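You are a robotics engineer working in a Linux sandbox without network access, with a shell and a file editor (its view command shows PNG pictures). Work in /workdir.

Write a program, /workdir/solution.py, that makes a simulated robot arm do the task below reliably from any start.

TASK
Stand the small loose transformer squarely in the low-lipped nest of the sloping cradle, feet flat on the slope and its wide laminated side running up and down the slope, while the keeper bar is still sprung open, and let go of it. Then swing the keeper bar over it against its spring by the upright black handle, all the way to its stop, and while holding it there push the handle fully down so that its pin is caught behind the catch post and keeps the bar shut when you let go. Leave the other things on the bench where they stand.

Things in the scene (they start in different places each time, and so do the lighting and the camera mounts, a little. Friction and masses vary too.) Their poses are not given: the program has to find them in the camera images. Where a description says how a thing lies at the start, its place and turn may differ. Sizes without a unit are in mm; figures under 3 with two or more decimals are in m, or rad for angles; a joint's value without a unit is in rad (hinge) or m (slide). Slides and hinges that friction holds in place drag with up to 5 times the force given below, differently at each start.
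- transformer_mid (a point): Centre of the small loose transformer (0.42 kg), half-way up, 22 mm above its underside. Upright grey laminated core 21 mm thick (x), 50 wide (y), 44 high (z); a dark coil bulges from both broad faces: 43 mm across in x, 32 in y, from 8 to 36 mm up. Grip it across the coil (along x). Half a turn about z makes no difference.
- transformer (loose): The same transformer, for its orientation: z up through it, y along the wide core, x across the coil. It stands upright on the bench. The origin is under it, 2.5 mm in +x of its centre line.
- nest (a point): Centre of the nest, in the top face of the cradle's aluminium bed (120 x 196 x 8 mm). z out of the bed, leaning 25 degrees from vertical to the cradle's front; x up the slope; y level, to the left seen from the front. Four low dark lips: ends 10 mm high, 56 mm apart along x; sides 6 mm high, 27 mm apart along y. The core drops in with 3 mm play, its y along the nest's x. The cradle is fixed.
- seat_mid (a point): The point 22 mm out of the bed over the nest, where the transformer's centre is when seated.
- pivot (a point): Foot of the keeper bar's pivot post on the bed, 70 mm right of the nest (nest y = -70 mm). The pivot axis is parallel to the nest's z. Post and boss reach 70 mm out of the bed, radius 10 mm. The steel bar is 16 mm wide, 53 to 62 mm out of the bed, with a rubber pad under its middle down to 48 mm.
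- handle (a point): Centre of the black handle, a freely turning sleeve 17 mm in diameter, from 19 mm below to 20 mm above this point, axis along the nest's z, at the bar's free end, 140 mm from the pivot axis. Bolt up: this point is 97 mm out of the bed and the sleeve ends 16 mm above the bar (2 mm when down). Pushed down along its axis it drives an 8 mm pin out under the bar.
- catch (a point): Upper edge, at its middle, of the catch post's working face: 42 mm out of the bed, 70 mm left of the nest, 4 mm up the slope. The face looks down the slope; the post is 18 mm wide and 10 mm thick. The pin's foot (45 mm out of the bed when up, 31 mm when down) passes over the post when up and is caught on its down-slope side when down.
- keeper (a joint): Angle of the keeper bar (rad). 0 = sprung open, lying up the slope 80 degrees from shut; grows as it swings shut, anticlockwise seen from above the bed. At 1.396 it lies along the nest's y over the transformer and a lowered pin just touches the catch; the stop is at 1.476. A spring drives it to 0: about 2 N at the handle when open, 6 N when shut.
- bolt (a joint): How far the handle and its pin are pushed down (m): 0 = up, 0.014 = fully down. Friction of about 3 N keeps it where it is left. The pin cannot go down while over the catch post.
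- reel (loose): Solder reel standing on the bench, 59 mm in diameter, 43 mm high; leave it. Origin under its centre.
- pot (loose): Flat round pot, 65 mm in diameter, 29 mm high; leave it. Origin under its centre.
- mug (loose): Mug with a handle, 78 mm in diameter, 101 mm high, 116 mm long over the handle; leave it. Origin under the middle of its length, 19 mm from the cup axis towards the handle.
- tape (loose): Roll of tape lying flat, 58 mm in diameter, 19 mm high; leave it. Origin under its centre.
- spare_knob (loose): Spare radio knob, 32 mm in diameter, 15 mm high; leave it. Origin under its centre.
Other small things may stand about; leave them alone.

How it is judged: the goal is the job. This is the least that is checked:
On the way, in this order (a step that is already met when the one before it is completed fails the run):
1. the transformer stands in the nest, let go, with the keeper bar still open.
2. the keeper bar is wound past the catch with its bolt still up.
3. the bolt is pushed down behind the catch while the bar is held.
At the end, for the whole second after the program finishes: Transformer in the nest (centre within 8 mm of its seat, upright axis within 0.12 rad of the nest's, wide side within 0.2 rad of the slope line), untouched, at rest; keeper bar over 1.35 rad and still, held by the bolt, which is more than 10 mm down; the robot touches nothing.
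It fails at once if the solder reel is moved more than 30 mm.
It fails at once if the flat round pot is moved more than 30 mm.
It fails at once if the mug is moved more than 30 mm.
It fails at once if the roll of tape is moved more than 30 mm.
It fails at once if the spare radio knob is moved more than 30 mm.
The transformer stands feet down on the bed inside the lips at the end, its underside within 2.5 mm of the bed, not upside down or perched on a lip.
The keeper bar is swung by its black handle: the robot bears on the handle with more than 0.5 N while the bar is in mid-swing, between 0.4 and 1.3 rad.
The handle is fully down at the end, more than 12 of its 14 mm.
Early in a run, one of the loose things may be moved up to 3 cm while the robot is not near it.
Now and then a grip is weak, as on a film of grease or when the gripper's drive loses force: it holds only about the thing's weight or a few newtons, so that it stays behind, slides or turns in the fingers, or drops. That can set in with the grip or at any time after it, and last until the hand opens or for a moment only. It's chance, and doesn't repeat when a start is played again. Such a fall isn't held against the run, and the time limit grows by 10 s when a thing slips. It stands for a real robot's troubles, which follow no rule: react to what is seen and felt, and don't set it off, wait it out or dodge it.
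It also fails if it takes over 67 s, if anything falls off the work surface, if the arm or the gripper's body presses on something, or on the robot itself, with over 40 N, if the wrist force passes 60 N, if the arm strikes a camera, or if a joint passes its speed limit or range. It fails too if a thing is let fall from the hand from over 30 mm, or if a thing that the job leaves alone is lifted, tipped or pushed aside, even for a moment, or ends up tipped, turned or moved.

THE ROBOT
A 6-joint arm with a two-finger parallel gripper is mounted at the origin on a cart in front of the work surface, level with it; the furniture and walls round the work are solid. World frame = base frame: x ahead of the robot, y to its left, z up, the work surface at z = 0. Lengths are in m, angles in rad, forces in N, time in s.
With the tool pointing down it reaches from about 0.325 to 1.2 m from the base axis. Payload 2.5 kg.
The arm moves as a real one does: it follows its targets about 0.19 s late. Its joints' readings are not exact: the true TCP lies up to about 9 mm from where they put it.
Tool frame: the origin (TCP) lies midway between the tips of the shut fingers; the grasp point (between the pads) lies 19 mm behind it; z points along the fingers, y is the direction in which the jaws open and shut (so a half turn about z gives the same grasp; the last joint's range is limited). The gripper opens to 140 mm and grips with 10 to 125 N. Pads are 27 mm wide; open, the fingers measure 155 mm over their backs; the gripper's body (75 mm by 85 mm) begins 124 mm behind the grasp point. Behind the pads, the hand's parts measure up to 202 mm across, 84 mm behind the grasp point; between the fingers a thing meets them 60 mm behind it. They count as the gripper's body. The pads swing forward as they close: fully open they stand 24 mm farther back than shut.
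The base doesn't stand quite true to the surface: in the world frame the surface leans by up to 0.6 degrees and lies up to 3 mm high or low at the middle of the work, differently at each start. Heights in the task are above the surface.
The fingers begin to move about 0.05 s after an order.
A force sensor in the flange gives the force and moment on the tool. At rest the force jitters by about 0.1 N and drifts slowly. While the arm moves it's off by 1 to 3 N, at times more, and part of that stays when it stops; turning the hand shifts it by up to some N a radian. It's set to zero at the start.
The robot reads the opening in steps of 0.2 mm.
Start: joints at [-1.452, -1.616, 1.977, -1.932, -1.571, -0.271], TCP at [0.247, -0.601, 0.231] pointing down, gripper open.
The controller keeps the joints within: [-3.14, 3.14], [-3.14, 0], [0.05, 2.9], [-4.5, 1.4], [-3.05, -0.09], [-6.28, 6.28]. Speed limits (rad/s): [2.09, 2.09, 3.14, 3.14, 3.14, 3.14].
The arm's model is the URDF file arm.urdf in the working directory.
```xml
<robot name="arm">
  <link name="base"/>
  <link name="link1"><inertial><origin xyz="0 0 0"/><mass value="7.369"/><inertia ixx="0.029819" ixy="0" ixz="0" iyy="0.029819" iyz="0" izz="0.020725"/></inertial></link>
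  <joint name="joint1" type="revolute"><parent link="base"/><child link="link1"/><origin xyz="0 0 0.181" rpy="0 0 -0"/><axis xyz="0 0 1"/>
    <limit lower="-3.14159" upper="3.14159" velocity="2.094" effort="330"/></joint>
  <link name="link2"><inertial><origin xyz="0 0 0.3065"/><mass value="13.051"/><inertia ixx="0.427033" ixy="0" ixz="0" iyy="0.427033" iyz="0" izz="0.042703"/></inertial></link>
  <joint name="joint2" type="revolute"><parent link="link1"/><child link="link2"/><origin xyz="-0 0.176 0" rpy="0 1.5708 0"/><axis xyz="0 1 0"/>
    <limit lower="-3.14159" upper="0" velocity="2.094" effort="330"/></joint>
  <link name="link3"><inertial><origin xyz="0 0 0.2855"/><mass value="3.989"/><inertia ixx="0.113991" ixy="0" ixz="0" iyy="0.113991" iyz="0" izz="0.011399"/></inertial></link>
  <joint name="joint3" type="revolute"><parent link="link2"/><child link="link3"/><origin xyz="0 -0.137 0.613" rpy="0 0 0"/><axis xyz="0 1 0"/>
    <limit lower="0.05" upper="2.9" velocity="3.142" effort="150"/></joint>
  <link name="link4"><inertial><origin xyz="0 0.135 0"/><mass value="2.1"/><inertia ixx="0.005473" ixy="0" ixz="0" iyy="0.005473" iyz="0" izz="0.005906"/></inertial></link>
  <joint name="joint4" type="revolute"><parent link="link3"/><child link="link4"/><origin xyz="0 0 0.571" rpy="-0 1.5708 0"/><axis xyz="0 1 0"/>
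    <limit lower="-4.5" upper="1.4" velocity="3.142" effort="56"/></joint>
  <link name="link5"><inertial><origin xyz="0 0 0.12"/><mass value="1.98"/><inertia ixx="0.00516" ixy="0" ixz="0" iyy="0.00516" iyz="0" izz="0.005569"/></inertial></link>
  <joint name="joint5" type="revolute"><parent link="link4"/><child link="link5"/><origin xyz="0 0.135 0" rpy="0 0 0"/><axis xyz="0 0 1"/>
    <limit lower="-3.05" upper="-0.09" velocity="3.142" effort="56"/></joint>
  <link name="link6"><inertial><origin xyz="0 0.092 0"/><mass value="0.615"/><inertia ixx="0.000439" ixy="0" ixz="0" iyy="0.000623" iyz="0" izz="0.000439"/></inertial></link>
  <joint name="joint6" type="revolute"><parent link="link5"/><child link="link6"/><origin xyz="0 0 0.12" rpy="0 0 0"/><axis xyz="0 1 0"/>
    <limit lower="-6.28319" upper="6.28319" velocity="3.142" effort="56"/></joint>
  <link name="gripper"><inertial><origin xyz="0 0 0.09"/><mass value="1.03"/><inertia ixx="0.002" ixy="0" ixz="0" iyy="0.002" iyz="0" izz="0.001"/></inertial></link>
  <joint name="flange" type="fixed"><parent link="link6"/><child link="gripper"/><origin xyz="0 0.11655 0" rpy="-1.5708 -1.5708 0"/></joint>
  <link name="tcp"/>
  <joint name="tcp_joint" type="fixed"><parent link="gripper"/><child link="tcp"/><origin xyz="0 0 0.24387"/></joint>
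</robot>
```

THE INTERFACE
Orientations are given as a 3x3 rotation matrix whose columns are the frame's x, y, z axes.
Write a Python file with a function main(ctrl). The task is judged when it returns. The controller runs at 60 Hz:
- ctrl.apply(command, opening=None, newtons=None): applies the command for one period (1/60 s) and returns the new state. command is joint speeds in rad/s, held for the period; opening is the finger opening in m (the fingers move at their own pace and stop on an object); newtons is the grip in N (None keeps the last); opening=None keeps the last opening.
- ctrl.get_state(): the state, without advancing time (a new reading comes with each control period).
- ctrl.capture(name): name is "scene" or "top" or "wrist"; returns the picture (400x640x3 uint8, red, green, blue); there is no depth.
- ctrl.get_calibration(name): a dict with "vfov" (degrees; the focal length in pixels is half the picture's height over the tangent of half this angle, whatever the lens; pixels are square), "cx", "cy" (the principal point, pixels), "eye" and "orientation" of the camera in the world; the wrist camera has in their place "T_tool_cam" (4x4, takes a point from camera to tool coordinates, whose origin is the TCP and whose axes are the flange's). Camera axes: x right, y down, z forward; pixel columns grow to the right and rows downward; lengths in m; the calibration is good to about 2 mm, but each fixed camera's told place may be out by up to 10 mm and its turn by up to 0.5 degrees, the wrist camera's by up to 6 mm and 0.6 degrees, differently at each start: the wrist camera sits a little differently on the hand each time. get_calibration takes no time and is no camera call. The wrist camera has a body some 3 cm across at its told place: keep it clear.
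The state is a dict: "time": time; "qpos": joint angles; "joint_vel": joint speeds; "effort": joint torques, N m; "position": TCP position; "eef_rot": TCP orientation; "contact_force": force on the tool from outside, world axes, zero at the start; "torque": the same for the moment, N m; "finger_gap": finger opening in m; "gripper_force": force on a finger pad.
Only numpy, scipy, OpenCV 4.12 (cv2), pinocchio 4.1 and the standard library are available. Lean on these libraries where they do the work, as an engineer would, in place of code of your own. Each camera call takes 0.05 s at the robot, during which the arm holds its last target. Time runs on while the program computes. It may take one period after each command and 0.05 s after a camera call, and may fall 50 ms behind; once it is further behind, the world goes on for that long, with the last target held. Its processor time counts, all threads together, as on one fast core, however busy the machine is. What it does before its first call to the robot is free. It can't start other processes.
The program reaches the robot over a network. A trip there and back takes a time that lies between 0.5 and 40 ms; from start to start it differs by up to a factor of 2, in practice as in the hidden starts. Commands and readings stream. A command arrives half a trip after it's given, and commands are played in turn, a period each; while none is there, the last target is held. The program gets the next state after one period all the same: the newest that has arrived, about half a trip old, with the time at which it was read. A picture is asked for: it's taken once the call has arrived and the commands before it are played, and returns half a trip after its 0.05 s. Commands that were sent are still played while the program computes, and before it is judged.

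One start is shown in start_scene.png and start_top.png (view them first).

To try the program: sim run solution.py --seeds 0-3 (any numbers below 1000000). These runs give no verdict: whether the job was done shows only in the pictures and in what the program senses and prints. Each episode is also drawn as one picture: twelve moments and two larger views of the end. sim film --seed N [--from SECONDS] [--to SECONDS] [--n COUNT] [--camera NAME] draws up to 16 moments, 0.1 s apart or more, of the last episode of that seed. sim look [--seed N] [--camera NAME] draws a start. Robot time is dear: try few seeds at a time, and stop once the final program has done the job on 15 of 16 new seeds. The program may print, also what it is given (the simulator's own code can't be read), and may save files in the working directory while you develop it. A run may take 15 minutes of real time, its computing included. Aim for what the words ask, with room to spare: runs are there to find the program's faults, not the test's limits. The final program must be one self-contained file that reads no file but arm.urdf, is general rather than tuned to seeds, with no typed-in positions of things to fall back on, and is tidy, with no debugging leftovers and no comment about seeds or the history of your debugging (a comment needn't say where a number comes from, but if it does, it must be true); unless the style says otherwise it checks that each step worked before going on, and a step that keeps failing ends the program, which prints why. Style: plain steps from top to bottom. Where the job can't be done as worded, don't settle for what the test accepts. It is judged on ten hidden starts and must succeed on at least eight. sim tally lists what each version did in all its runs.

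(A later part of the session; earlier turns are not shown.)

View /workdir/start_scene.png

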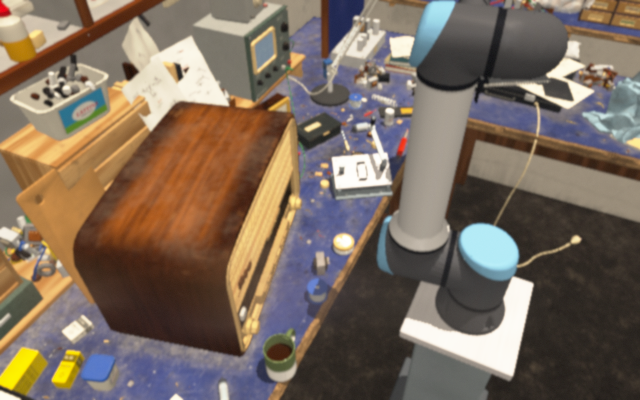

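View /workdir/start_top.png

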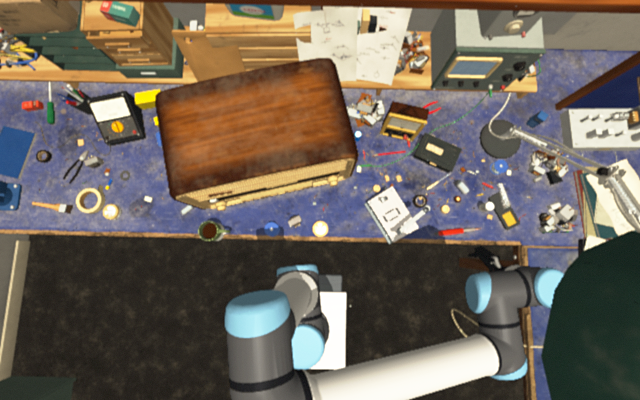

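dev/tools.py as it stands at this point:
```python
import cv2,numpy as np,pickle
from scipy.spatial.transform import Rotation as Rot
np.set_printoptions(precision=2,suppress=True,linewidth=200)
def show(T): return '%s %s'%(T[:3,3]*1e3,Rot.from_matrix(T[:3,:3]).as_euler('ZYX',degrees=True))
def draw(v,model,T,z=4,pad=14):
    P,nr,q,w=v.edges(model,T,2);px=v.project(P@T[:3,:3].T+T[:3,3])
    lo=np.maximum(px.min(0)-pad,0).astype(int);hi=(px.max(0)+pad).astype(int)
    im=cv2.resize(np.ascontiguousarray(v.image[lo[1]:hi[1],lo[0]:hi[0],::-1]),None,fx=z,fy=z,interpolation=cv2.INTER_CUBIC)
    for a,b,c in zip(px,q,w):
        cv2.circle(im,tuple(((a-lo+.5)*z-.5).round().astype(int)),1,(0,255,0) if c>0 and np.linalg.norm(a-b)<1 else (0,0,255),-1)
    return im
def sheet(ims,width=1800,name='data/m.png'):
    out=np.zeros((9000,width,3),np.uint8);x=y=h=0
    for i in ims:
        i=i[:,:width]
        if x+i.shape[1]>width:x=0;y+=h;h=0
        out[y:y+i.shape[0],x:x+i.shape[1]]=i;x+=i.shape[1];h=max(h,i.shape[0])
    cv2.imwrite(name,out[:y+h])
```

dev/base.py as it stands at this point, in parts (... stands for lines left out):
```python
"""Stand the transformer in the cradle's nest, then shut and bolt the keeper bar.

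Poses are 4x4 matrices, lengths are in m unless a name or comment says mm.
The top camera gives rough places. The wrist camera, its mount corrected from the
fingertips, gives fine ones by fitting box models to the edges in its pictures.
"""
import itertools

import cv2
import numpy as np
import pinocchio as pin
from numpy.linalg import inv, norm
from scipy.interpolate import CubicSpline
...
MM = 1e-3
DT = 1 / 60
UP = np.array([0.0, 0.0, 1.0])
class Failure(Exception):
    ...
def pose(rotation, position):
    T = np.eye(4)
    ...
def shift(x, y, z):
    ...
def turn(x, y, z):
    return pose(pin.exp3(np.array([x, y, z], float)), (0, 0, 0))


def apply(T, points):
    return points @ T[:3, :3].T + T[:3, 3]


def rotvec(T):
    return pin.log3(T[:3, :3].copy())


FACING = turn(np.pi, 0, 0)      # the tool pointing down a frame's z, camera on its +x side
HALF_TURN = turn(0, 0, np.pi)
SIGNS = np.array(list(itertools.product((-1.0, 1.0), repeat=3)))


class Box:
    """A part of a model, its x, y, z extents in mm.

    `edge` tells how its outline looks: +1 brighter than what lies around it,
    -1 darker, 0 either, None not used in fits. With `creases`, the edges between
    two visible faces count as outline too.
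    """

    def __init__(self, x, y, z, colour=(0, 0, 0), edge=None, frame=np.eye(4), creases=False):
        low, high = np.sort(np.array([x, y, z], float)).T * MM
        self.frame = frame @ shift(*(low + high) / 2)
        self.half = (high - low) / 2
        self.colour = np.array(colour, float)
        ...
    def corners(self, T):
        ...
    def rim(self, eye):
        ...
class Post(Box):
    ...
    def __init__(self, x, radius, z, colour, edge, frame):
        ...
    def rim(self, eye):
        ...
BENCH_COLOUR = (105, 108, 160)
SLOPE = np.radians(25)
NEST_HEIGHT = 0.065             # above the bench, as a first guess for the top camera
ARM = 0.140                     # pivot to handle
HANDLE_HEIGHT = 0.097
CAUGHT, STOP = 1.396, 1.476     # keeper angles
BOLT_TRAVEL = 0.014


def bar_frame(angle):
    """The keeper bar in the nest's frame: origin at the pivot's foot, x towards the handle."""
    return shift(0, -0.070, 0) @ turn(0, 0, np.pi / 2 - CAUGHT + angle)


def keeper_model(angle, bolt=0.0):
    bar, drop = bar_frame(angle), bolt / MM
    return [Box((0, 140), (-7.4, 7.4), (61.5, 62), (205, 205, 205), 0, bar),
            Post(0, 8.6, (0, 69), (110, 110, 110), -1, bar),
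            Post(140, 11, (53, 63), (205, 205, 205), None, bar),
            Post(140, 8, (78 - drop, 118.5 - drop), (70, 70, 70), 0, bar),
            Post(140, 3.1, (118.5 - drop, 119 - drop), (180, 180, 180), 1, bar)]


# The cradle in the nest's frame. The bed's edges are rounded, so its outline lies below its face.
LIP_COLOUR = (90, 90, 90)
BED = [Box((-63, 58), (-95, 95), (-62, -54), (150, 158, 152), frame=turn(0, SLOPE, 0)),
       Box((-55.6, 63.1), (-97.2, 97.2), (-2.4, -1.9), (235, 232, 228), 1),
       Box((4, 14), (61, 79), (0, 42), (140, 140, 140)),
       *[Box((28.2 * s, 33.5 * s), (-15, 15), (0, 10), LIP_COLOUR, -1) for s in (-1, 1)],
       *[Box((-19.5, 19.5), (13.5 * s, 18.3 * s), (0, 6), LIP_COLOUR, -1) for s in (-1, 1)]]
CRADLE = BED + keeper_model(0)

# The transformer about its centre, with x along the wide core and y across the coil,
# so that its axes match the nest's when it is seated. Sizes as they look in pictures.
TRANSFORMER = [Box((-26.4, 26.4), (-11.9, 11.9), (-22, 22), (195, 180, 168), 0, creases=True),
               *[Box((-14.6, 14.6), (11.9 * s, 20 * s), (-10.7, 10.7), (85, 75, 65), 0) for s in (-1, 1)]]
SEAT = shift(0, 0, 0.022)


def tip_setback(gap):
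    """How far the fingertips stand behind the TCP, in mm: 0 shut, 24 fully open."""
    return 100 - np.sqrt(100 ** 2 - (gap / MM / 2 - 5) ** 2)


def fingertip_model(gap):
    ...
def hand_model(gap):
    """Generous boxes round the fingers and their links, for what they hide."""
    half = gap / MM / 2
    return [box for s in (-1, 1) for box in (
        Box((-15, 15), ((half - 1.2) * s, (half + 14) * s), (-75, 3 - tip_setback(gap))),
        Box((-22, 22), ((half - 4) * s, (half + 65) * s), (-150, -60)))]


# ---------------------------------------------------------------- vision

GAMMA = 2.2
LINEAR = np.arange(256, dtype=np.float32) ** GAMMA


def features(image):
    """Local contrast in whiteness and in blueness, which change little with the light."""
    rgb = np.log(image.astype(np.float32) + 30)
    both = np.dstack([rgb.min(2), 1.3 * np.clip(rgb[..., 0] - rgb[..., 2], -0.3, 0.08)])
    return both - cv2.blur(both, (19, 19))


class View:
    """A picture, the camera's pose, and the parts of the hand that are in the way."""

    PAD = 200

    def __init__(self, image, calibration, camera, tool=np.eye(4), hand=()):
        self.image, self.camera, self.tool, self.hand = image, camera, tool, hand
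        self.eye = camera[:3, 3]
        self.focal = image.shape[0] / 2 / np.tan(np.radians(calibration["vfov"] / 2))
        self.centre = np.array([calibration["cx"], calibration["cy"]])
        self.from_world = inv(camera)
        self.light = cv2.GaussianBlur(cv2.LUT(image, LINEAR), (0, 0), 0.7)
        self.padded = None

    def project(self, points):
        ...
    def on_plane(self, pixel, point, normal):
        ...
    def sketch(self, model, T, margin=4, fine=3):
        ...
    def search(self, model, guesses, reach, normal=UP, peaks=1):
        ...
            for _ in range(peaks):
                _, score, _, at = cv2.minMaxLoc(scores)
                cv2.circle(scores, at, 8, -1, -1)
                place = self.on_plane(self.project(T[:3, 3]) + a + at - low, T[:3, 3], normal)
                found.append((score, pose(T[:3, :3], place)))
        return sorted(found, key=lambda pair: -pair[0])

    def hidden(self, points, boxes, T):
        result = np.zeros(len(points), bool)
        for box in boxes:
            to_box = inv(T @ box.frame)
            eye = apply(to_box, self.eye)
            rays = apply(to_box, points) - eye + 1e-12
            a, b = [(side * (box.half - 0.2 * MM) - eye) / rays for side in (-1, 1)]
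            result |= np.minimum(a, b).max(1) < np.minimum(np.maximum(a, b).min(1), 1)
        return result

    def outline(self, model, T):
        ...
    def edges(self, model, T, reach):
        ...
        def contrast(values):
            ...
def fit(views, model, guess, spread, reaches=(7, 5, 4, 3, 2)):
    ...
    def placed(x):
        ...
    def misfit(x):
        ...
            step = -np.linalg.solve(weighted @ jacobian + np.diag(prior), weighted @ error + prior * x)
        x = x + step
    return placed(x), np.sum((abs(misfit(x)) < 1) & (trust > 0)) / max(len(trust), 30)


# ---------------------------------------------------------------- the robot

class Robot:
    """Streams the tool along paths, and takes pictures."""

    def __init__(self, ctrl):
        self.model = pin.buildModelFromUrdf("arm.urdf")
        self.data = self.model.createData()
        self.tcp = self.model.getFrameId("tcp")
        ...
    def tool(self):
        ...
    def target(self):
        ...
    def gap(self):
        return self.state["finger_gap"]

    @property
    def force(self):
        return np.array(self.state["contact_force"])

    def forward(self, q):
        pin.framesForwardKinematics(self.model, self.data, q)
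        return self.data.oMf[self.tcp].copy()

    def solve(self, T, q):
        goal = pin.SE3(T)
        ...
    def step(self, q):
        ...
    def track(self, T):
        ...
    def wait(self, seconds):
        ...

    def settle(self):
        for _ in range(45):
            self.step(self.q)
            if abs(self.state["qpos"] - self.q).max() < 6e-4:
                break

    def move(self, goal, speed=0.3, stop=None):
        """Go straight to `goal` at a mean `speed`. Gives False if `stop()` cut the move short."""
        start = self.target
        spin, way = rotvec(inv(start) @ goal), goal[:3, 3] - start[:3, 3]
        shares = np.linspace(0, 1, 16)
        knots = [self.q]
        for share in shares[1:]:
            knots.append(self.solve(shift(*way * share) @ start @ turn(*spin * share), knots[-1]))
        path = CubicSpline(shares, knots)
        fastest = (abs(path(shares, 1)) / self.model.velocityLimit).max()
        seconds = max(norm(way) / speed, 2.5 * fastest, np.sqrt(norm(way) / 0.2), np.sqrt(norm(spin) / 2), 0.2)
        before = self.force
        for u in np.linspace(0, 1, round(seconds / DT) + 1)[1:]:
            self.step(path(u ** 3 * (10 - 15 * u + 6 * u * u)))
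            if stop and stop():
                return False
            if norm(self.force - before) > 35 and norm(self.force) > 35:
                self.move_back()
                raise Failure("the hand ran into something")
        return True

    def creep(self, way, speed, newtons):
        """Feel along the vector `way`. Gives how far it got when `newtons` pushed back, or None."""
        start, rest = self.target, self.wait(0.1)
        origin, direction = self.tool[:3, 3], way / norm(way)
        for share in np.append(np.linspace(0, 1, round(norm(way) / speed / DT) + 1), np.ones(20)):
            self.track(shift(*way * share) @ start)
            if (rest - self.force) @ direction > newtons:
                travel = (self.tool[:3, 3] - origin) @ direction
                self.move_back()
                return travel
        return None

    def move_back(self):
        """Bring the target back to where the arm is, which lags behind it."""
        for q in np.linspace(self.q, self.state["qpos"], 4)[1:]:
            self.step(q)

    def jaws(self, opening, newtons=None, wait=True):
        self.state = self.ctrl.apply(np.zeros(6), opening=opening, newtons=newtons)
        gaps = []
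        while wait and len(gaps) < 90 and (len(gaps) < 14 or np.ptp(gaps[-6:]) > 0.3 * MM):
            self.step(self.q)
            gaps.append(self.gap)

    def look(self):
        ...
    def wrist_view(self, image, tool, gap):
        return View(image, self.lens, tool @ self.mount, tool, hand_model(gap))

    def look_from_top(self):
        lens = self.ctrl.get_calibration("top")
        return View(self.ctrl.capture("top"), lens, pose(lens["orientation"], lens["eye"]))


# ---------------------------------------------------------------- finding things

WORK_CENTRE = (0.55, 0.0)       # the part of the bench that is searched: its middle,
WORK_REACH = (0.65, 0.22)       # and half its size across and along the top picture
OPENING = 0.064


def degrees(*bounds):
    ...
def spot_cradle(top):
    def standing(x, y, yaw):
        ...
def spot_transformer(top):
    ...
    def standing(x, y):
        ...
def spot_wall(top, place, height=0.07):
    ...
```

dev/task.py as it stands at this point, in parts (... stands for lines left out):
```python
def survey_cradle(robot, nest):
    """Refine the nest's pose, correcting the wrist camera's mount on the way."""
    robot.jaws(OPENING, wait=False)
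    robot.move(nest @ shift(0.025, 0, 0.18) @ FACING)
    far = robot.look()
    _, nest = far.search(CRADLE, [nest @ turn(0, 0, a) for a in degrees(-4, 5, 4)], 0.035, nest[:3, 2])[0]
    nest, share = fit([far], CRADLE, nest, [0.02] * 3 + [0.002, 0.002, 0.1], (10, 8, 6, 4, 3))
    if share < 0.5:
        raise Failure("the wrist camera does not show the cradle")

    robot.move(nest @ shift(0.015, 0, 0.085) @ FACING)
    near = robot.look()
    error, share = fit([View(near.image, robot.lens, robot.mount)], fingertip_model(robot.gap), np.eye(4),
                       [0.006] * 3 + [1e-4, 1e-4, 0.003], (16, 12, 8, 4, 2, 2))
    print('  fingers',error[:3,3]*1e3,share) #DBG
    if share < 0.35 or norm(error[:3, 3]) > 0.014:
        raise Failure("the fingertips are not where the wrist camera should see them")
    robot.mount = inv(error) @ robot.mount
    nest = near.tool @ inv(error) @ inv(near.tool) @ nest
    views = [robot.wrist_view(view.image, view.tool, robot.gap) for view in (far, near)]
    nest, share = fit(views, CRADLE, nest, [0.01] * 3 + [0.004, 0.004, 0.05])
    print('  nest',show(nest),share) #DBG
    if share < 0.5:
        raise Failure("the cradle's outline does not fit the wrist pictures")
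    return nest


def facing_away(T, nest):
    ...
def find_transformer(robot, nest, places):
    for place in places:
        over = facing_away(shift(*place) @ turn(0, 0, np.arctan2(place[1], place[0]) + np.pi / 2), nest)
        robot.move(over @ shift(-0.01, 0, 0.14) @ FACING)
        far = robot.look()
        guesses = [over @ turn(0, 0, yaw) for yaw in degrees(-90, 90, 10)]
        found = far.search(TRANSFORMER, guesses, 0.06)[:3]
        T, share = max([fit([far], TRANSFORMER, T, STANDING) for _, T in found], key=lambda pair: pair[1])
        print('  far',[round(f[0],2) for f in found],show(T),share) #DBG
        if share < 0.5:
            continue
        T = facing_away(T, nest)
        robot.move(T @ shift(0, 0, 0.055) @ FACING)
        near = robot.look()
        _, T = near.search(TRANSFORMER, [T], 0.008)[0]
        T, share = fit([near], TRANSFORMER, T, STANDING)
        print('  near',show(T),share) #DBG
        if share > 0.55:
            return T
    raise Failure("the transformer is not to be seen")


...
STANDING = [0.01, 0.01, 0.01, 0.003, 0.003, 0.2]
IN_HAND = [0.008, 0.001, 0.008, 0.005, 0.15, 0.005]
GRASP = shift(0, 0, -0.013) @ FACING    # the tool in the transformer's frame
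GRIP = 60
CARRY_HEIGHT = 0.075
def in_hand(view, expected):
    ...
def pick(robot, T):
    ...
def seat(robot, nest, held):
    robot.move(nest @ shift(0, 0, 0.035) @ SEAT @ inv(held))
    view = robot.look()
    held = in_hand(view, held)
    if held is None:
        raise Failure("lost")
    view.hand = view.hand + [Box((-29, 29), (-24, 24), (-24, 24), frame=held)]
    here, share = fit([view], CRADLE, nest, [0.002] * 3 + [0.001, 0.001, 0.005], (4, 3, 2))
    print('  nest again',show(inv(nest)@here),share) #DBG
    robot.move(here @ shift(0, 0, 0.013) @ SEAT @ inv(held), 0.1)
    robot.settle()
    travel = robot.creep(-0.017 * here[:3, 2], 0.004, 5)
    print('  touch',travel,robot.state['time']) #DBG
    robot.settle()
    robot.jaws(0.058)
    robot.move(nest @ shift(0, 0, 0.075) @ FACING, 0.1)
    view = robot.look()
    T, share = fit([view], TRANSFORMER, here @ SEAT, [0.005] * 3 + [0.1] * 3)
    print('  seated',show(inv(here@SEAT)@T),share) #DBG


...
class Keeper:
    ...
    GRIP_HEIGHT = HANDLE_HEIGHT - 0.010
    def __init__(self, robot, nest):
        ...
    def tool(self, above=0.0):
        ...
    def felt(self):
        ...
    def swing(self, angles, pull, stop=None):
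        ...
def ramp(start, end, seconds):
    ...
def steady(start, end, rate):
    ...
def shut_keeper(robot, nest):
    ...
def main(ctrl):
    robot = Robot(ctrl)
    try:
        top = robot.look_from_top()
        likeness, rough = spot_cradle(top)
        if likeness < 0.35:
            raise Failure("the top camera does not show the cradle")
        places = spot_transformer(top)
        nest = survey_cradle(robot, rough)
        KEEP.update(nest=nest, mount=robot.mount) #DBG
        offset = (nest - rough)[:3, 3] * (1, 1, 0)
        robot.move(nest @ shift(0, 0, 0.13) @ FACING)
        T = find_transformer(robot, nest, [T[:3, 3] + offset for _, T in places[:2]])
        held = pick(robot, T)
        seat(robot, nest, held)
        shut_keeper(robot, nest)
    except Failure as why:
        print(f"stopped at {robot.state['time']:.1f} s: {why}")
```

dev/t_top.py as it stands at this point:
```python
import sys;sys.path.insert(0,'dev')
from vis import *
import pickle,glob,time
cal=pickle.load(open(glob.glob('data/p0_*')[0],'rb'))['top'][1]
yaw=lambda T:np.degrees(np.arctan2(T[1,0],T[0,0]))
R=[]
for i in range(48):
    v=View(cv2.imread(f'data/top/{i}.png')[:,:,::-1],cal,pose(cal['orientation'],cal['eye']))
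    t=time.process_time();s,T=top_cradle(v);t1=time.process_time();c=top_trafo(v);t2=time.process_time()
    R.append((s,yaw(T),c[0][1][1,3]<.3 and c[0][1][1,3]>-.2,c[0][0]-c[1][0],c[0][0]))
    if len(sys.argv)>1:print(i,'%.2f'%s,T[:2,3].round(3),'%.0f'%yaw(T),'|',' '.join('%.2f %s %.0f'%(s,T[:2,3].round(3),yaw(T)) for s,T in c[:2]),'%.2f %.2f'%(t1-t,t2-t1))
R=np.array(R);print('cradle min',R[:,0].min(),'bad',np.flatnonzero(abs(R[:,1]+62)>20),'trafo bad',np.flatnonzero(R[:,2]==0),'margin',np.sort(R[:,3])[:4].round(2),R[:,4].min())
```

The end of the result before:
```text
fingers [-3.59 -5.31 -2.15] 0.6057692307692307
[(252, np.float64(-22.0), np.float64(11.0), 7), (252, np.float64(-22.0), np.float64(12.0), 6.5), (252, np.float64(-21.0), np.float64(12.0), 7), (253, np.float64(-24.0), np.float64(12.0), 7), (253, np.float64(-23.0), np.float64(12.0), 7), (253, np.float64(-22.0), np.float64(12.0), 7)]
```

```bash
cd /workdir; python - <<'E'
s=open('dev/base.py').read()
s=s[:s.index("# ---------------------------------------------------------------- finding things")]
s=s.replace('''def rotvec(T):
    return pin.log3(T[:3, :3].copy())
''','''def rotvec(T):
    return pin.log3(T[:3, :3].copy())


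def angle_between(a, b):
    return np.arccos(np.clip(a @ b, -1, 1))


def degrees(*bounds):
    return np.radians(np.arange(*bounds))


def line(start, goal, count=16):
    """Evenly spaced poses from one pose to another."""
    spin, way = rotvec(inv(start) @ goal), goal[:3, 3] - start[:3, 3]
    return [shift(*way * share) @ start @ turn(*spin * share) for share in np.linspace(0, 1, count)]
''')
s=s.replace("""SEAT = shift(0, 0, 0.022)
""","""TERMINALS = np.array([[x, 23, 12] for x in (-10.5, -3.5, 3.5, 10.5)]) * MM     # brass, on one side, near the top
SEAT = shift(0, 0, 0.022)

# The ways it can rest: on its feet, an end, a coil face, or leaning on an edge of the coil.
RESTS = [np.eye(4), turn(0, np.pi / 2, 0), turn(np.pi / 2, 0, 0), turn(0.63, 0, 0),
         turn(0.68, 0, 0) @ turn(0, np.pi / 2, 0)]


def underside(T):
    \"\"\"Height of the transformer's lowest corner.\"\"\"
    return min(box.corners(T)[:, 2].min() for box in TRANSFORMER)


def resting(T):
    \"\"\"T raised or lowered until the transformer rests on z = 0.\"\"\"
    return shift(0, 0, -underside(T)) @ T
""")
a=s.index("    def move(self, goal");b=s.index("    def creep(")
s=s[:a]+'''    def joint_path(self, poses):
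        path = [self.q]
        for T in poses:
            path.append(self.solve(T, path[-1]))
        return np.array(path[1:])

    def move(self, goal, speed=0.3, stop=None):
        """Go straight to `goal` at a mean `speed`. Gives False if `stop()` cut the move short."""
        start, rest = self.target, self.force
        knots = self.joint_path(line(start, goal))
        shares = np.linspace(0, 1, len(knots))
        path = CubicSpline(shares, knots)
        distance, spin = norm(goal[:3, 3] - start[:3, 3]), norm(rotvec(inv(start) @ goal))
        fastest = (abs(path(shares, 1)) / self.model.velocityLimit).max()
        seconds = max(distance / speed, 2.5 * fastest, np.sqrt(distance / 0.2), np.sqrt(spin / 2), 0.15)
        for u in np.linspace(0, 1, round(seconds / DT) + 1)[1:]:
            self.step(path(u ** 3 * (10 - 15 * u + 6 * u * u)))
            if stop and stop():
                return False
            if norm(self.force - rest) > 35:
                self.move_back()
                raise Failure("the hand ran into something")
        return True

'''+s[b:]
s=s.replace('''    def jaws(self, opening, newtons=None, wait=True):
        self.state = self.ctrl.apply(np.zeros(6), opening=opening, newtons=newtons)''','''    def jaws(self, opening, wait=True):
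        self.state = self.ctrl.apply(np.zeros(6), opening=opening, newtons=GRIP)''')
s=s.replace('''    def forward(self, q):''','''    @property
    def squeezing(self):
        return self.state["gripper_force"] > GRIP / 2

    def forward(self, q):''')
s=s.replace('''class Robot:''','''GRIP = 60                       # N
OPENING = 0.060


class Robot:''')
s=s.replace('''    def hidden(self, points''','''    def with_cover(self, boxes, T):
        """Note further things, at pose T, that hide what is behind them."""
        for box in map(copy.copy, boxes):
            box.frame = inv(self.tool) @ T @ box.frame
            self.cover.append(box)
        return self

    def hidden(self, points''')
s=s.replace("import itertools","import copy\nimport itertools")
s=s.replace("and the parts of the hand that are in the way","and boxes in the tool's frame that cover part of it")
s=s.replace("tool=np.eye(4), hand=()):","tool=np.eye(4), cover=()):").replace("self.image, self.camera, self.tool, self.hand = image, camera, tool, hand","self.image, self.camera, self.tool, self.cover = image, camera, tool, list(cover)").replace("self.hand","self.cover")
s=s.replace("""LIP_COLOUR = (90, 90, 90)
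BED""","""LIPS = [box for s in (-1, 1) for box in (Box((28.2 * s, 33.5 * s), (-15, 15), (0, 10), (90, 90, 90), -1),
                                         Box((-19.5, 19.5), (13.5 * s, 18.3 * s), (0, 6), (90, 90, 90), -1))]
BED""").replace("""(140, 140, 140)),
       *[Box((28.2 * s, 33.5 * s), (-15, 15), (0, 10), LIP_COLOUR, -1) for s in (-1, 1)],
       *[Box((-19.5, 19.5), (13.5 * s, 18.3 * s), (0, 6), LIP_COLOUR, -1) for s in (-1, 1)]]""","""(140, 140, 140)),
       *LIPS]""")
s=s.replace("""def keeper_model(angle, bolt=0.0):
    bar, drop = bar_frame(angle), bolt / MM""","""def keeper_model(angle):
    \"\"\"The bar, its pivot and its handle, which is taken to be down if the bar is shut.\"\"\"
    bar, drop = bar_frame(angle), BOLT_TRAVEL / MM * (angle >= CAUGHT)""")
s=s.replace('''# ---------------------------------------------------------------- vision
''','''def room(tool, gap, wall):
    """How far the hand, its camera and the wrist stay from the wall."""
    half = gap / MM / 2
    balls = np.array([(75, 0, -224, 25), (0, 0, -200, 50), (0, 0, -340, 60),
                      *[ball for s in (-1, 1) for ball in ((0, s * half, -12, 14), (0, s * (half + 22), -85, 22),
                                                           (0, s * 48, -150, 24))]]) * MM
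    return (apply(inv(wall) @ tool, balls[:, :3])[:, 0] - balls[:, 3]).min()


def off_wall(T, wall, distance):
    """T moved straight out from the wall, if it is nearer than `distance`."""
    return shift(*wall[:3, 0] * max(0, distance - (inv(wall) @ T)[0, 3])) @ T


# ---------------------------------------------------------------- vision
''')
open('dev/base.py','w').write(s)
E
cat > dev/task.py <<'E'
# ---------------------------------------------------------------- finding things

WORK_CENTRE = (0.55, 0.0)       # the part of the bench that is searched: its middle,
WORK_REACH = (0.65, 0.22)       # and half its size across and along the top picture


def spot_cradle(top):
    def standing(x, y, yaw):
        return shift(x, y, NEST_HEIGHT) @ turn(0, 0, yaw) @ turn(0, -SLOPE, 0)

    _, rough = top.search(CRADLE, [standing(*WORK_CENTRE, yaw) for yaw in degrees(0, 360, 8)], WORK_REACH)[0]
    yaw = np.arctan2(rough[1, 0], rough[0, 0])
    guesses = [standing(*rough[:2, 3], yaw + flip + extra) for flip in (0, np.pi) for extra in degrees(-21, 22, 3)]
    likeness, nest = top.search(CRADLE, guesses, 0.03)[0]
    if likeness < 0.35:
        raise Failure("the top camera does not show the cradle")
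    return nest


def spot_transformer(top):
    """The two likeliest places of the standing transformer."""
    def standing(x, y):
        return [shift(x, y, 0) @ SEAT @ turn(0, 0, yaw) for yaw in degrees(0, 180, 15)]

    places = []
    for _, T in top.search(TRANSFORMER, standing(*WORK_CENTRE), WORK_REACH, peaks=4):
        if all(norm(T[:2, 3] - place) > 0.04 for place in places):
            places.append(T[:2, 3])
    found = [top.search(TRANSFORMER, standing(*place), 0.012)[0] for place in places[:5]]
    return [T[:3, 3] for _, T in sorted(found, key=lambda pair: -pair[0])[:2]]


def spot_wall(top):
    """The radio's front, the longest straight change from blue bench to wood.

    Gives a frame on the bench whose x points out of it.
    """
    depth, length = np.meshgrid(np.arange(-0.12, 0.14, 0.002), np.arange(-0.25, 0.25, 0.005))
    grid = np.dstack([-depth, length, np.full_like(depth, 0.07)])   # its keys jut out furthest, 70 mm up
    rgb = np.log(top.image.astype(np.float32) + 30)
    warmth = np.clip(rgb[..., 0] - rgb[..., 2], -0.1, 0.3)
    found = []
    for yaw in degrees(150, 211, 1):
        frame = shift(*WORK_CENTRE, 0) @ turn(0, 0, yaw)
        pixels = top.project(apply(frame, grid)).astype(np.float32)
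        profile = cv2.remap(warmth, pixels, None, cv2.INTER_LINEAR).mean(0)
        rise = np.convolve(profile, [0.2] * 5 + [0] + [-0.2] * 5, "valid")
        found.append((rise.max(), frame @ shift(-depth[0, rise.argmax() + 5], 0, 0)))
    rise, wall = max(found, key=lambda pair: pair[0])
    if rise < 0.08:
        raise Failure("the top camera does not show the radio's front")
    return wall


def survey_cradle(robot, nest):
    """Refine the nest's pose, correcting the wrist camera's mount on the way."""
    robot.jaws(OPENING, wait=False)
    robot.move(nest @ shift(0.03, 0, 0.19) @ FACING)
    far = robot.look()
    _, nest = far.search(CRADLE, [nest @ turn(0, 0, a) for a in degrees(-4, 5, 4)], 0.04, nest[:3, 2])[0]
    nest, share = fit([far], CRADLE, nest, [0.02] * 3 + [0.002, 0.002, 0.1], (10, 8, 6, 4, 3))
    if share < 0.5:
        raise Failure("the wrist camera does not show the cradle")

    robot.move(nest @ shift(0.015, 0, 0.085) @ FACING)
    near = robot.look()
    error, share = fit([View(near.image, robot.lens, robot.mount)], fingertip_model(robot.gap), np.eye(4),
                       [0.006] * 3 + [1e-4, 1e-4, 0.003], (16, 12, 8, 4, 2, 2))
    print('  fingers',error[:3,3]*1e3,share) #DBG
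    if share < 0.35 or norm(error[:3, 3]) > 0.014:
        raise Failure("the fingertips are not where the wrist camera should see them")
    robot.mount = inv(error) @ robot.mount
    nest = near.tool @ inv(error) @ inv(near.tool) @ nest
    views = [robot.wrist_view(view.image, view.tool, robot.gap) for view in (far, near)]
    nest, share = fit(views, CRADLE, nest, [0.01] * 3 + [0.004, 0.004, 0.05])
    print('  nest',show(nest),share) #DBG
    if share < 0.5:
        raise Failure("the cradle's outline does not fit the wrist pictures")
    return nest


def along_wall(place, nest, wall):
    """A level frame at `place` whose x runs along the wall, towards the cradle's side."""
    side = np.sign(wall[:3, 1] @ nest[:3, 0])
    return pose((wall @ turn(0, 0, side * np.pi / 2))[:3, :3], place)


def on_cradle(T, nest):
    x, y, z = (inv(nest) @ T)[:3, 3]
    return abs(x) < 0.07 and abs(y) < 0.1 and z > 0.01


def best_fit(view, found, spread):
    return max([fit([view], TRANSFORMER, T, spread) for _, T in found], key=lambda pair: pair[1])


def right_way_up(view, T):
    """Core and coil look the same after any half turn: pick the one that has the terminals right."""
    def brass(T):
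        points = apply(T, TERMINALS)
        colour = cv2.remap(view.image, view.project(points).astype(np.float32)[None], None, cv2.INTER_LINEAR)[0]
        hidden = view.hidden(points, TRANSFORMER, T) | view.hidden(points, view.cover, view.tool)
        return np.where(hidden, 35, colour[:, 0].astype(float) - colour[:, 2]).mean() + 5 * T[2, 2]

    print('  brass',[round(brass(T@turn(*np.pi*a))) for a in np.eye(4,3)]) #DBG
    return max([T @ turn(*np.pi * axis) for axis in np.eye(4, 3)], key=brass)


def look_on_bench(robot, nest, wall, place, tumbled):
    """The transformer's pose if it is on the bench near `place`, else None."""
    spread = [0.01] * 3 + ([0.1] * 3 if tumbled else [0.003, 0.003, 0.2])
    over = along_wall((*place[:2], 0), nest, wall)
    robot.move(off_wall(over, wall, 0.11) @ shift(-0.01, 0, 0.22 if tumbled else 0.16) @ FACING)
    far = robot.look()
    guesses = [resting(over @ turn(0, 0, yaw) @ rest) for i, rest in enumerate(RESTS if tumbled else RESTS[:1])
               for yaw in degrees(0, 180 if i < 3 else 360, 12)]
    found = far.search(TRANSFORMER, guesses, 0.13 if tumbled else 0.06)
    T, share = best_fit(far, found[:8 if tumbled else 3], spread)
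    print('  far %.1f'%robot.state['time'],[round(f[0],2) for f in found[:4]],show(T),share) #DBG
    if share < 0.55:
        return None

    robot.move(off_wall(along_wall(T[:3, 3], nest, wall), wall, 0.095) @ shift(0, 0, 0.06) @ FACING)
    near = robot.look()
    T, share = best_fit(near, [(0, T)] + near.search(TRANSFORMER, [T], 0.04), spread)
    print('  near',show(T),share,'wall %.0f'%((inv(wall)@T)[0,3]*1e3)) #DBG
    if share < 0.6:
        return None
    return right_way_up(near, T) if tumbled else T


def look_on_cradle(robot, nest, tumbled):
    """The transformer's pose if it is on the cradle's bed, else None."""
    robot.move(nest @ shift(0, 0, 0.08) @ FACING, 0.2)
    view = robot.look().with_cover(LIPS, nest)
    spread = [0.005] * 3 + [0.1] * 3
    T, share = fit([view], TRANSFORMER, nest @ SEAT, spread)
    if share < 0.7:
        tilts = [turn(roll, pitch, 0) for roll in (-0.6, -0.3, 0, 0.3, 0.6) for pitch in (-0.5, -0.2, 0, 0.2, 0.5)]
        if tumbled:
            tilts += [turn(0, 0, yaw) @ rest for rest in RESTS[:3] for yaw in degrees(0, 180, 15)]
        found = view.search(TRANSFORMER, [nest @ shift(0, 0, 0.003) @ resting(tilt) for tilt in tilts], 0.05, nest[:3, 2])
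        T, share = best_fit(view, [(0, T)] + found[:8], spread)
    print('  on cradle',show(inv(nest@SEAT)@T),share) #DBG
    if share < 0.55 or not on_cradle(T, nest):
        return None
    return right_way_up(view, T) if tumbled else T


def find_transformer(robot, nest, wall, places, tumbled):
    """Look near each place in turn. Unless it may have `tumbled`, it is known to be on its feet."""
    for place in places:
        T = None
        if on_cradle(shift(*place), nest):
            T = look_on_cradle(robot, nest, tumbled)
            place = apply(nest, np.array([-0.14, 0, 0]))
        if T is None:
            T = look_on_bench(robot, nest, wall, place, tumbled)
        if T is not None:
            return T
    raise Failure("the transformer is not to be seen")


def is_seated(T, nest):
    off = inv(nest @ SEAT) @ T
    return (abs(off[:3, 3]) < (0.006, 0.004, 0.008)).all() and off[2, 2] > np.cos(0.15) and abs(off[1, 0]) < 0.15


# ---------------------------------------------------------------- planning grips

ABOVE = 0.065                   # the open hand comes and goes this far above a grip
CARRY = 0.075                   # the transformer's underside clears the reel and the pot at this height
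MAX_LEAN = np.radians(52)
WIDTHS = (0.050, 0.043, 0.044)  # across the core's ends, the coil, and top to bottom

Grip = namedtuple("Grip", "tool held opening")      # `held` is the transformer's pose in the tool's frame


def grips(T, up, axes, leans):
    """Grips across those of the transformer's `axes` that lie about square to `up`."""
    for axis in axes:
        slant = T[:3, axis] @ up
        if abs(slant) > 0.4:
            continue
        across = T[:3, axis] - slant * up
        across /= norm(across)
        squared = pose(pin.exp3(np.cross(T[:3, axis], across)) @ T[:3, :3], T[:3, 3])    # as the pads will turn it
        for side, lean in itertools.product((across, -across), leans):
            depth = min(0.013, (0.015 - 0.0135 * abs(np.sin(lean))) / np.cos(lean))     # the tips stay off the bench
            tool = pose(np.c_[np.cross(up, side), side, -up], T[:3, 3]) @ turn(0, lean, 0) @ shift(0, 0, depth)
            yield Grip(tool, inv(tool) @ squared, WIDTHS[axis] + OPENING - WIDTHS[1])


def lean_of(tool):
    return angle_between(-tool[:3, 2], UP)


def is_open_route(robot, wall, stops, opening):
    """Whether the arm can pass through the stops, clear of the wall and without folding up tightly."""
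    stops = [robot.target, *stops]
    poses = [T for a, b in zip(stops, stops[1:]) for T in line(a, b, 8)]
    if min(room(T, opening, wall) for T in poses) < 0:
        return False
    try:
        return robot.joint_path(poses)[:, 2].max() < 2.78
    except Failure:
        return False


def grip_for_nest(robot, T, nest, wall):
    """The grip across the coil that can take it straight to the nest, or None."""
    up = nest[:3, 2] if on_cradle(T, nest) else UP
    if angle_between(T[:3, 2], up) > 0.6:
        return None
    for grip in sorted(grips(T, up, [1], [0]), key=lambda grip: -grip.tool[:3, 0] @ robot.target[:3, 0]):
        if is_open_route(robot, wall, [shift(*up * ABOVE) @ grip.tool, grip.tool], grip.opening):
            return grip
    return None


def lift_for(T, goal):
    """How far to lift between two resting poses: hardly at all for a short slide without a turn."""
    short = norm((goal - T)[:2, 3]) < 0.08 and norm(rotvec(inv(T) @ goal)) < 0.2
    return 0.015 if short else CARRY


def grip_for_bench(robot, T, nest, wall, home):
    """A grip, and a pose at `home` to set it down in: upright, or else a step nearer to upright."""
    level = along_wall(home, nest, wall)
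    quarters = degrees(0, 360, 90)
    upright = [level @ turn(0, 0, yaw) for yaw in quarters]
    if T[2, 2] > 0.95:
        upright.append(shift(*home) @ turn(0, 0, np.arctan2(T[1, 0], T[0, 0])))
    lying = [level @ turn(0, pitch, 0) @ turn(0, 0, roll) for pitch in (-np.pi / 2, np.pi / 2) for roll in quarters]
    choices = list(grips(T, UP, range(3), np.radians([0, 10, -10, 20, -20, 30, -30, 39, -39, 45, -45, 51, -51])))
    for goals in (upright, lying):
        options = []
        for grip, goal in itertools.product(choices, [shift(0, 0, home[2]) @ resting(goal) for goal in goals]):
            end = goal @ inv(grip.held)
            if lean_of(end) < MAX_LEAN and abs(end[2, 1]) < 0.15:
                spin = norm(rotvec(inv(robot.target) @ grip.tool)) + norm(rotvec(inv(grip.tool) @ end))
                tight = max(0, 0.01 - min(room(tool, grip.opening, wall) for tool in (grip.tool, end)))
                options.append((max(lean_of(grip.tool), lean_of(end)) + 0.2 * spin + 100 * tight, grip, goal, end))
        for _, grip, goal, end in sorted(options, key=lambda option: option[0]):
            above, lifted = shift(0, 0, ABOVE), shift(0, 0, lift_for(T, goal))
            stops = [above @ grip.tool, grip.tool, lifted @ grip.tool, lifted @ end, end]
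            if is_open_route(robot, wall, stops, grip.opening):
                return grip, goal
    raise Failure("the transformer lies where the hand cannot take it")


# ---------------------------------------------------------------- handling the transformer

def in_hand(robot, view, expected):
    """The transformer's pose in the tool's frame, or None if it is not in the hand."""
    if robot.gap < 0.012:
        return None
    pinned = abs(expected[1, :3]) > 0.7
    spread = np.r_[np.where(pinned, 0.001, 0.008), np.where(pinned, 0.15, 0.005)]
    T, share = fit([view], TRANSFORMER, view.tool @ expected, spread)
    if share < 0.8:
        slid = [view.tool @ shift(0, 0, depth) @ pose(turn(0, pitch, 0)[:3, :3] @ expected[:3, :3], expected[:3, 3])
                for depth in (0, 0.012, 0.024) for pitch in degrees(-80, 81, 10)]
        T, share = best_fit(view, [(0, T)] + view.search(TRANSFORMER, slid, 0.02, view.tool[:3, 2])[:8], spread)
    print('  held %.1f'%robot.state['time'],show(FACING@inv(view.tool)@T),'%.2f gap %.1f g %.0f'%(share,robot.gap*1e3,robot.state['gripper_force'])) #DBG
    return inv(view.tool) @ T if share > 0.5 else None


def has_slipped(before, now):
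    change = inv(before) @ now
    return norm(change[:3, 3]) > 0.004 or norm(rotvec(change)) > 0.12


def let_go(robot, opening, up=UP):
    robot.settle()
    robot.jaws(opening)
    robot.move(shift(*up * ABOVE) @ robot.target, 0.15)


def put_down(robot, held, floor):
    """Lower the transformer until it is felt on the bench, whose height is `floor`."""
    height = underside(robot.target @ held) - floor
    if height > 0.006:
        robot.move(shift(0, 0, 0.006 - height) @ robot.target, 0.06)
        robot.settle()
    robot.creep(-(np.clip(height, 0, 0.006) + 0.003) * UP, 0.0045, 5)


def pick_up(robot, grip, lift, up=UP):
    """Take and lift the transformer. Gives its pose in the hand, or None with the hand open and clear."""
    robot.jaws(grip.opening, wait=False)
    robot.move(shift(*up * ABOVE) @ grip.tool)
    robot.settle()
    rest = robot.force
    if not robot.move(grip.tool, 0.06, stop=lambda: norm(robot.force - rest) > 9):
        print("the fingers met something on the way down")
        robot.move_back()
        robot.move(shift(*up * ABOVE) @ grip.tool)
        return None
    robot.settle()
    robot.jaws(0)
    first = held = in_hand(robot, robot.look(), grip.held)
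    for height in sorted({0.015, lift}):
        if held is None or not robot.squeezing or has_slipped(first, held):
            break
        robot.move(shift(*up * height) @ grip.tool, 0.1)
        held = in_hand(robot, robot.look(), held)
    if held is not None and robot.squeezing and not has_slipped(first, held):
        return held
    print("the grip did not hold")
    if held is not None:
        put_down(robot, held, underside(grip.tool @ first))
    let_go(robot, grip.opening, up)
    return None


def carry(robot, held, goal):
    """Take the transformer to the pose `goal`. Gives its pose in the hand there, or None if it fell."""
    for _ in range(3):
        gap = robot.gap
        arrived = robot.move(goal @ inv(held), stop=lambda: abs(robot.gap - gap) > 0.006)
        held = in_hand(robot, robot.look(), held)
        if arrived or held is None:
            break
    return held


def move_on_bench(robot, T, nest, wall, home):
    """Stand the transformer at `home`, or bring it nearer to that. Gives the place to look for it."""
    grip, goal = grip_for_bench(robot, T, nest, wall, home)
    print('  bench grip',show(grip.tool),'to',show(goal),'tool',show(goal@inv(grip.held))) #DBG
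    lift = lift_for(T, goal)
    held = pick_up(robot, grip, lift)
    if held is None:
        return T[:3, 3]
    held = carry(robot, held, shift(0, 0, lift) @ goal)
    place = robot.tool[:3, 3]
    if held is not None:
        put_down(robot, held, home[2])
    let_go(robot, grip.opening)
    return place


def move_to_nest(robot, T, grip, nest, wall, home):
    """Take the transformer to the nest and let go of it. Gives the place to look for it."""
    if on_cradle(T, nest):
        held = pick_up(robot, grip, 0.03, nest[:3, 2])
    else:
        held = pick_up(robot, grip, CARRY)
    if held is None:
        return T[:3, 3]
    held = carry(robot, held, nest @ shift(0, 0, 0.035) @ SEAT)
    for _ in range(3):
        if held is None or angle_between(-held[:3, 2], UP) > 0.6:
            break
        view = robot.look().with_cover([Box((-30, 30), (-24, 24), (-25, 25))], robot.tool @ held)
        here, share = fit([view], CRADLE, nest, [0.002] * 3 + [0.001, 0.001, 0.005], (4, 3, 2))
        print('  nest again',show(inv(nest)@here),share) #DBG
        here = here if share > 0.5 else nest
        robot.move(here @ shift(0, 0, 0.014) @ SEAT @ inv(held), 0.1)
        robot.settle()
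        travel = robot.creep(-0.017 * here[:3, 2], 0.0045, 5)
        print('  touch',travel,robot.state['time']) #DBG
        held = in_hand(robot, robot.look(), held)
        if held is None:
            break
        off = inv(here @ SEAT) @ robot.tool @ held
        print('  at touch',show(off)) #DBG
        if off[2, 3] < 0.0048 and is_seated(robot.tool @ held, here):
            robot.jaws(grip.opening)
            return robot.tool[:3, 3] + 0.01 * nest[:3, 2]
        print("the transformer did not go down between the lips")
        robot.move(shift(*0.025 * nest[:3, 2]) @ robot.target, 0.1)
        held = in_hand(robot, robot.look(), held)

    if held is None:
        print("the transformer fell")
    else:
        print("taking the transformer back to the bench for a new grip")
        robot.move(shift(*0.02 * nest[:3, 2]) @ robot.target)
        robot.move(along_wall(home, nest, wall) @ shift(0, 0, CARRY + 0.03) @ FACING)
        put_down(robot, held, home[2])
    place = robot.tool[:3, 3]
    let_go(robot, grip.opening)
    return place


def seat_transformer(robot, nest, wall, places):
    T = find_transformer(robot, nest, wall, places + places[:1], tumbled=False)
    home = off_wall(shift(*T[:2, 3], underside(T)), wall, 0.105)[:3, 3]     # a spot of bench known to be free
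    for _ in range(7):
        grip = grip_for_nest(robot, T, nest, wall)
        if grip:
            place = move_to_nest(robot, T, grip, nest, wall, home)
        else:
            place = move_on_bench(robot, T, nest, wall, home)
        T = find_transformer(robot, nest, wall, [place, (place + home) / 2, home], tumbled=True)
        if is_seated(T, nest):
            return
    raise Failure("the transformer could not be seated")


# ---------------------------------------------------------------- shutting the keeper

def ramp(start, end, rate):
    """Values for each period that ease from start to end at a mean `rate`, then stay there a while."""
    u = np.linspace(0, 1, round((0.3 + abs(end - start) / rate) / DT))
    return np.append(start + (end - start) * u * u * (3 - 2 * u), np.full(18, end))


def steady(start, end, rate):
    """Like `ramp`, at a constant rate."""
    return np.append(np.linspace(start, end, round(abs(end - start) / rate / DT) + 2), np.full(18, end))


class Handle:
    """The hand at the keeper's handle, its jaws square to the bar.

    Its target is a keeper angle plus offsets outwards along the bar and up the handle.
    Forces on the hand are (outwards, towards shut, upwards).
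    """

    HEIGHT = HANDLE_HEIGHT - 0.005
    OPENING = 0.034
    YIELD = 0.15 * MM * DT      # per newton and period

    def __init__(self, robot, nest, angle):
        self.robot, self.nest = robot, nest
        self.angle, self.out, self.up = angle, 0.0, 0.0
        self.zero = np.zeros(3)

    def tool(self, above=0.0):
        place = shift(ARM + self.out, 0, self.HEIGHT + self.up + above)
        return self.nest @ bar_frame(self.angle) @ place @ HALF_TURN @ FACING

    def reached(self):
        """The keeper angle and the offset up the handle that the lagging arm has got to."""
        x, y, z = apply(inv(self.nest @ bar_frame(0)), self.robot.tool[:3, 3])
        return np.arctan2(y, x), z - self.HEIGHT

    def felt(self, force=None):
        force = self.robot.force if force is None else force
        return (force - self.zero) @ (self.nest @ bar_frame(self.reached()[0]))[:3, :3]

    def is_held(self):
        return 0.009 < self.robot.gap < 0.021 and self.robot.squeezing

    def follow(self):
        """One period towards the target, giving way to strain along the bar."""
        strain = self.felt()[0]
        self.out += self.YIELD * (strain - np.clip(strain, -5, 5))
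        self.robot.track(self.tool())

    def swing(self, angles, pull, stop):
        """Go through the angles with `pull` newtons upwards on the handle. Gives True if `stop` ended it."""
        level = self.up
        for self.angle in angles:
            if stop(self.felt()[1]):
                self.angle = self.reached()[0]
                self.robot.move(self.tool())
                return True
            self.up = np.clip(self.up + self.YIELD * (self.felt()[2] + pull), level - 0.004, level + 0.004)
            self.follow()
        return False

    def look(self):
        """From above the handle: refit the cradle, and give the share of the bar's outline seen at this angle."""
        self.robot.move(self.tool(0.055), 0.2)
        view = self.robot.look().with_cover([Box((-31, 31), (-26, 26), (0, 46))], self.nest)
        angle = CAUGHT if self.angle > CAUGHT / 2 else 0.0
        nest, share = fit([view], BED + keeper_model(angle), self.nest, [0.003] * 3 + [0.002, 0.002, 0.005])
        bar = fit([view], keeper_model(angle)[:1], nest, [0.001] * 3 + [0.001] * 3, (3, 2))[1]
        print('  keeper look',angle,show(inv(self.nest)@nest),'%.2f bar %.2f'%(share,bar)) #DBG
        if share > 0.5:
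            self.nest = nest
        return bar

    def take(self):
        self.robot.jaws(self.OPENING, wait=False)
        rest = self.robot.force
        if not self.robot.move(self.tool(), 0.06, stop=lambda: norm(self.robot.force - rest) > 9):
            self.robot.move_back()
            return False
        self.robot.settle()
        self.zero = self.robot.wait(0.1)
        self.robot.jaws(0)
        return self.robot.gap > 0.009

    def grip_again(self):
        """Open a little, the bar leaning on one finger, and take a new hold."""
        print("the grip on the handle is weak: gripping again")
        self.robot.jaws(max(self.OPENING, self.robot.gap + 0.008))
        self.up = min(0.0, self.up + 0.017)
        self.robot.move(self.tool())
        self.robot.settle()
        self.robot.jaws(0)

    def wind(self):
        """Swing the bar to its stop, bolt up. Gives the spring's force there, or None if it did not get there."""
        for _ in range(3):
            if self.robot.gap < 0.009:
                return None
            if not self.is_held():
                self.grip_again()
            if not self.swing(ramp(self.angle, STOP - 0.05, 0.55), 3, lambda f: f < -25 or not self.is_held()):
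                spring = self.felt(self.robot.wait(0.1))[1]
                print('  swung',self.out*1e3,self.up*1e3,self.felt(),self.robot.state['time']) #DBG
                stopped = self.swing(steady(self.angle, STOP + 0.07, 0.06), 3,
                                     lambda f: f < spring - 6 or not self.is_held())
                print('  stop',stopped,self.angle,self.felt()) #DBG
                if self.is_held():
                    return spring if stopped and self.angle > STOP - 0.035 else None
            elif self.is_held():
                print("the bar is blocked in mid-swing")
                return None
        return None

    def press(self, spring):
        """Push the handle down, leaning on the bar's stop. Gives True once the bolt's end is felt."""
        start = self.angle
        for self.up in steady(self.up, -0.021, 0.009):
            _, onwards, upwards = self.felt()
            if upwards > 26:
                self.up = self.reached()[1]
                print('  pressed',self.up*1e3,self.reached(),self.felt(),self.robot.state['time']) #DBG
                self.robot.move(self.tool())
                return self.up < 0.004 - BOLT_TRAVEL or self.tried
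            self.angle = np.clip(self.angle + 3 * self.YIELD * (onwards - spring + 6) / ARM, start - 0.02, start + 0.03)
            self.follow()
        self.tried = True
        return False

    def bolt(self):
        """Wind the bar and push the bolt home, with a new grip if the fingers slide down the handle."""
        self.tried = self.angle > 0
        for attempt in range(3):
            if attempt:
                self.grip_again()
            spring = self.wind()
            if spring is None:
                return False
            if self.press(spring):
                return True
        return False

    def ease_back(self):
        """Let the spring take the bar back until the catch holds it, or else until it is open."""
        if self.robot.gap < 0.009:
            return
        if self.angle > CAUGHT:
            self.swing(ramp(self.angle, CAUGHT + 0.04, 0.2), -3, lambda f: False)
            spring = self.felt(self.robot.wait(0.1))[1]
            if self.swing(steady(self.angle, CAUGHT - 0.06, 0.06), -3, lambda f: f > spring + 4.5):
                print('  caught',self.angle,self.up*1e3,self.felt(),self.robot.state['time']) #DBG
                return
        self.swing(ramp(self.angle, 0, 0.55), 0, lambda f: f > 15 or self.robot.gap > 0.03)


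def shut_keeper(robot, nest):
    robot.move(nest @ shift(0, 0, 0.135) @ FACING)
    handle = Handle(robot, nest, 0.0)
    seen = handle.look()
    for _ in range(3):
        if seen < 0.45:
            raise Failure("the keeper bar is not where it should be")
        bolted = False
        if handle.take():
            bolted = handle.bolt()
            handle.ease_back()
        robot.settle()
        robot.jaws(OPENING)
        handle.up = 0.0
        seen = handle.look()
        shut = handle.angle > CAUGHT / 2 and seen >= 0.45
        if bolted and shut:
            return
        print("the bolt is not home: trying again")
        handle = Handle(robot, handle.nest, CAUGHT if shut else 0.0)
        seen = handle.look()
    raise Failure("the keeper bar could not be bolted")


# ---------------------------------------------------------------- the job

def main(ctrl):
    robot = Robot(ctrl)
    try:
        top = robot.look_from_top()
        rough_nest, rough_wall, rough_places = spot_cradle(top), spot_wall(top), spot_transformer(top)

        nest = survey_cradle(robot, rough_nest)
        top_error = shift(*(nest - rough_nest)[:2, 3], 0)
        wall, places = top_error @ rough_wall, [apply(top_error, place) for place in rough_places]
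        KEEP.update(nest=nest, mount=robot.mount, wall=wall); print('  wall',(wall[0,3]+.24*wall[1,3])*1e3,show(wall)) #DBG

        seat_transformer(robot, nest, wall, places)
        shut_keeper(robot, nest)
        print(f"done after {robot.state['time']:.1f} s")
    except Failure as why:
        print(f"stopped after {robot.state['time']:.1f} s: {why}")
E
sed -i 's/^import itertools$/import itertools\nfrom collections import namedtuple/' dev/base.py
cat > dev/t12.py <<'E'
import glob
exec(open('dev/base.py').read()+open('dev/task.py').read())
from tools import *
cal=pickle.load(open(glob.glob('data/p0_*')[0],'rb'))['top'][1];o=[]
for i in range(48):
    v=View(cv2.imread(f'data/top/{i}.png')[:,:,::-1].copy(),cal,pose(cal['orientation'],cal['eye']))
    p=spot_transformer(v)[0];W=spot_wall(v);o.append((np.degrees(np.arctan2(W[1,0],W[0,0]))%360,apply(inv(W),p)[0]*1e3))
o=np.array(o);print(o.min(0),o.max(0),np.sort(o[:,1]).round())
E
python dev/t12.py
```

```text
[192.    47.94] [196.   173.27] [ 48.  48.  59.  69.  71.  77.  81.  85.  86.  86.  86.  92.  92.  94.  94.  95.  97.  98.  98.  99. 101. 101. 103. 106. 106. 107. 108. 110. 111. 112. 113. 119. 119. 120. 121. 121. 122. 126. 129.
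 133. 137. 148. 151. 151. 151. 153. 159. 173.]
```

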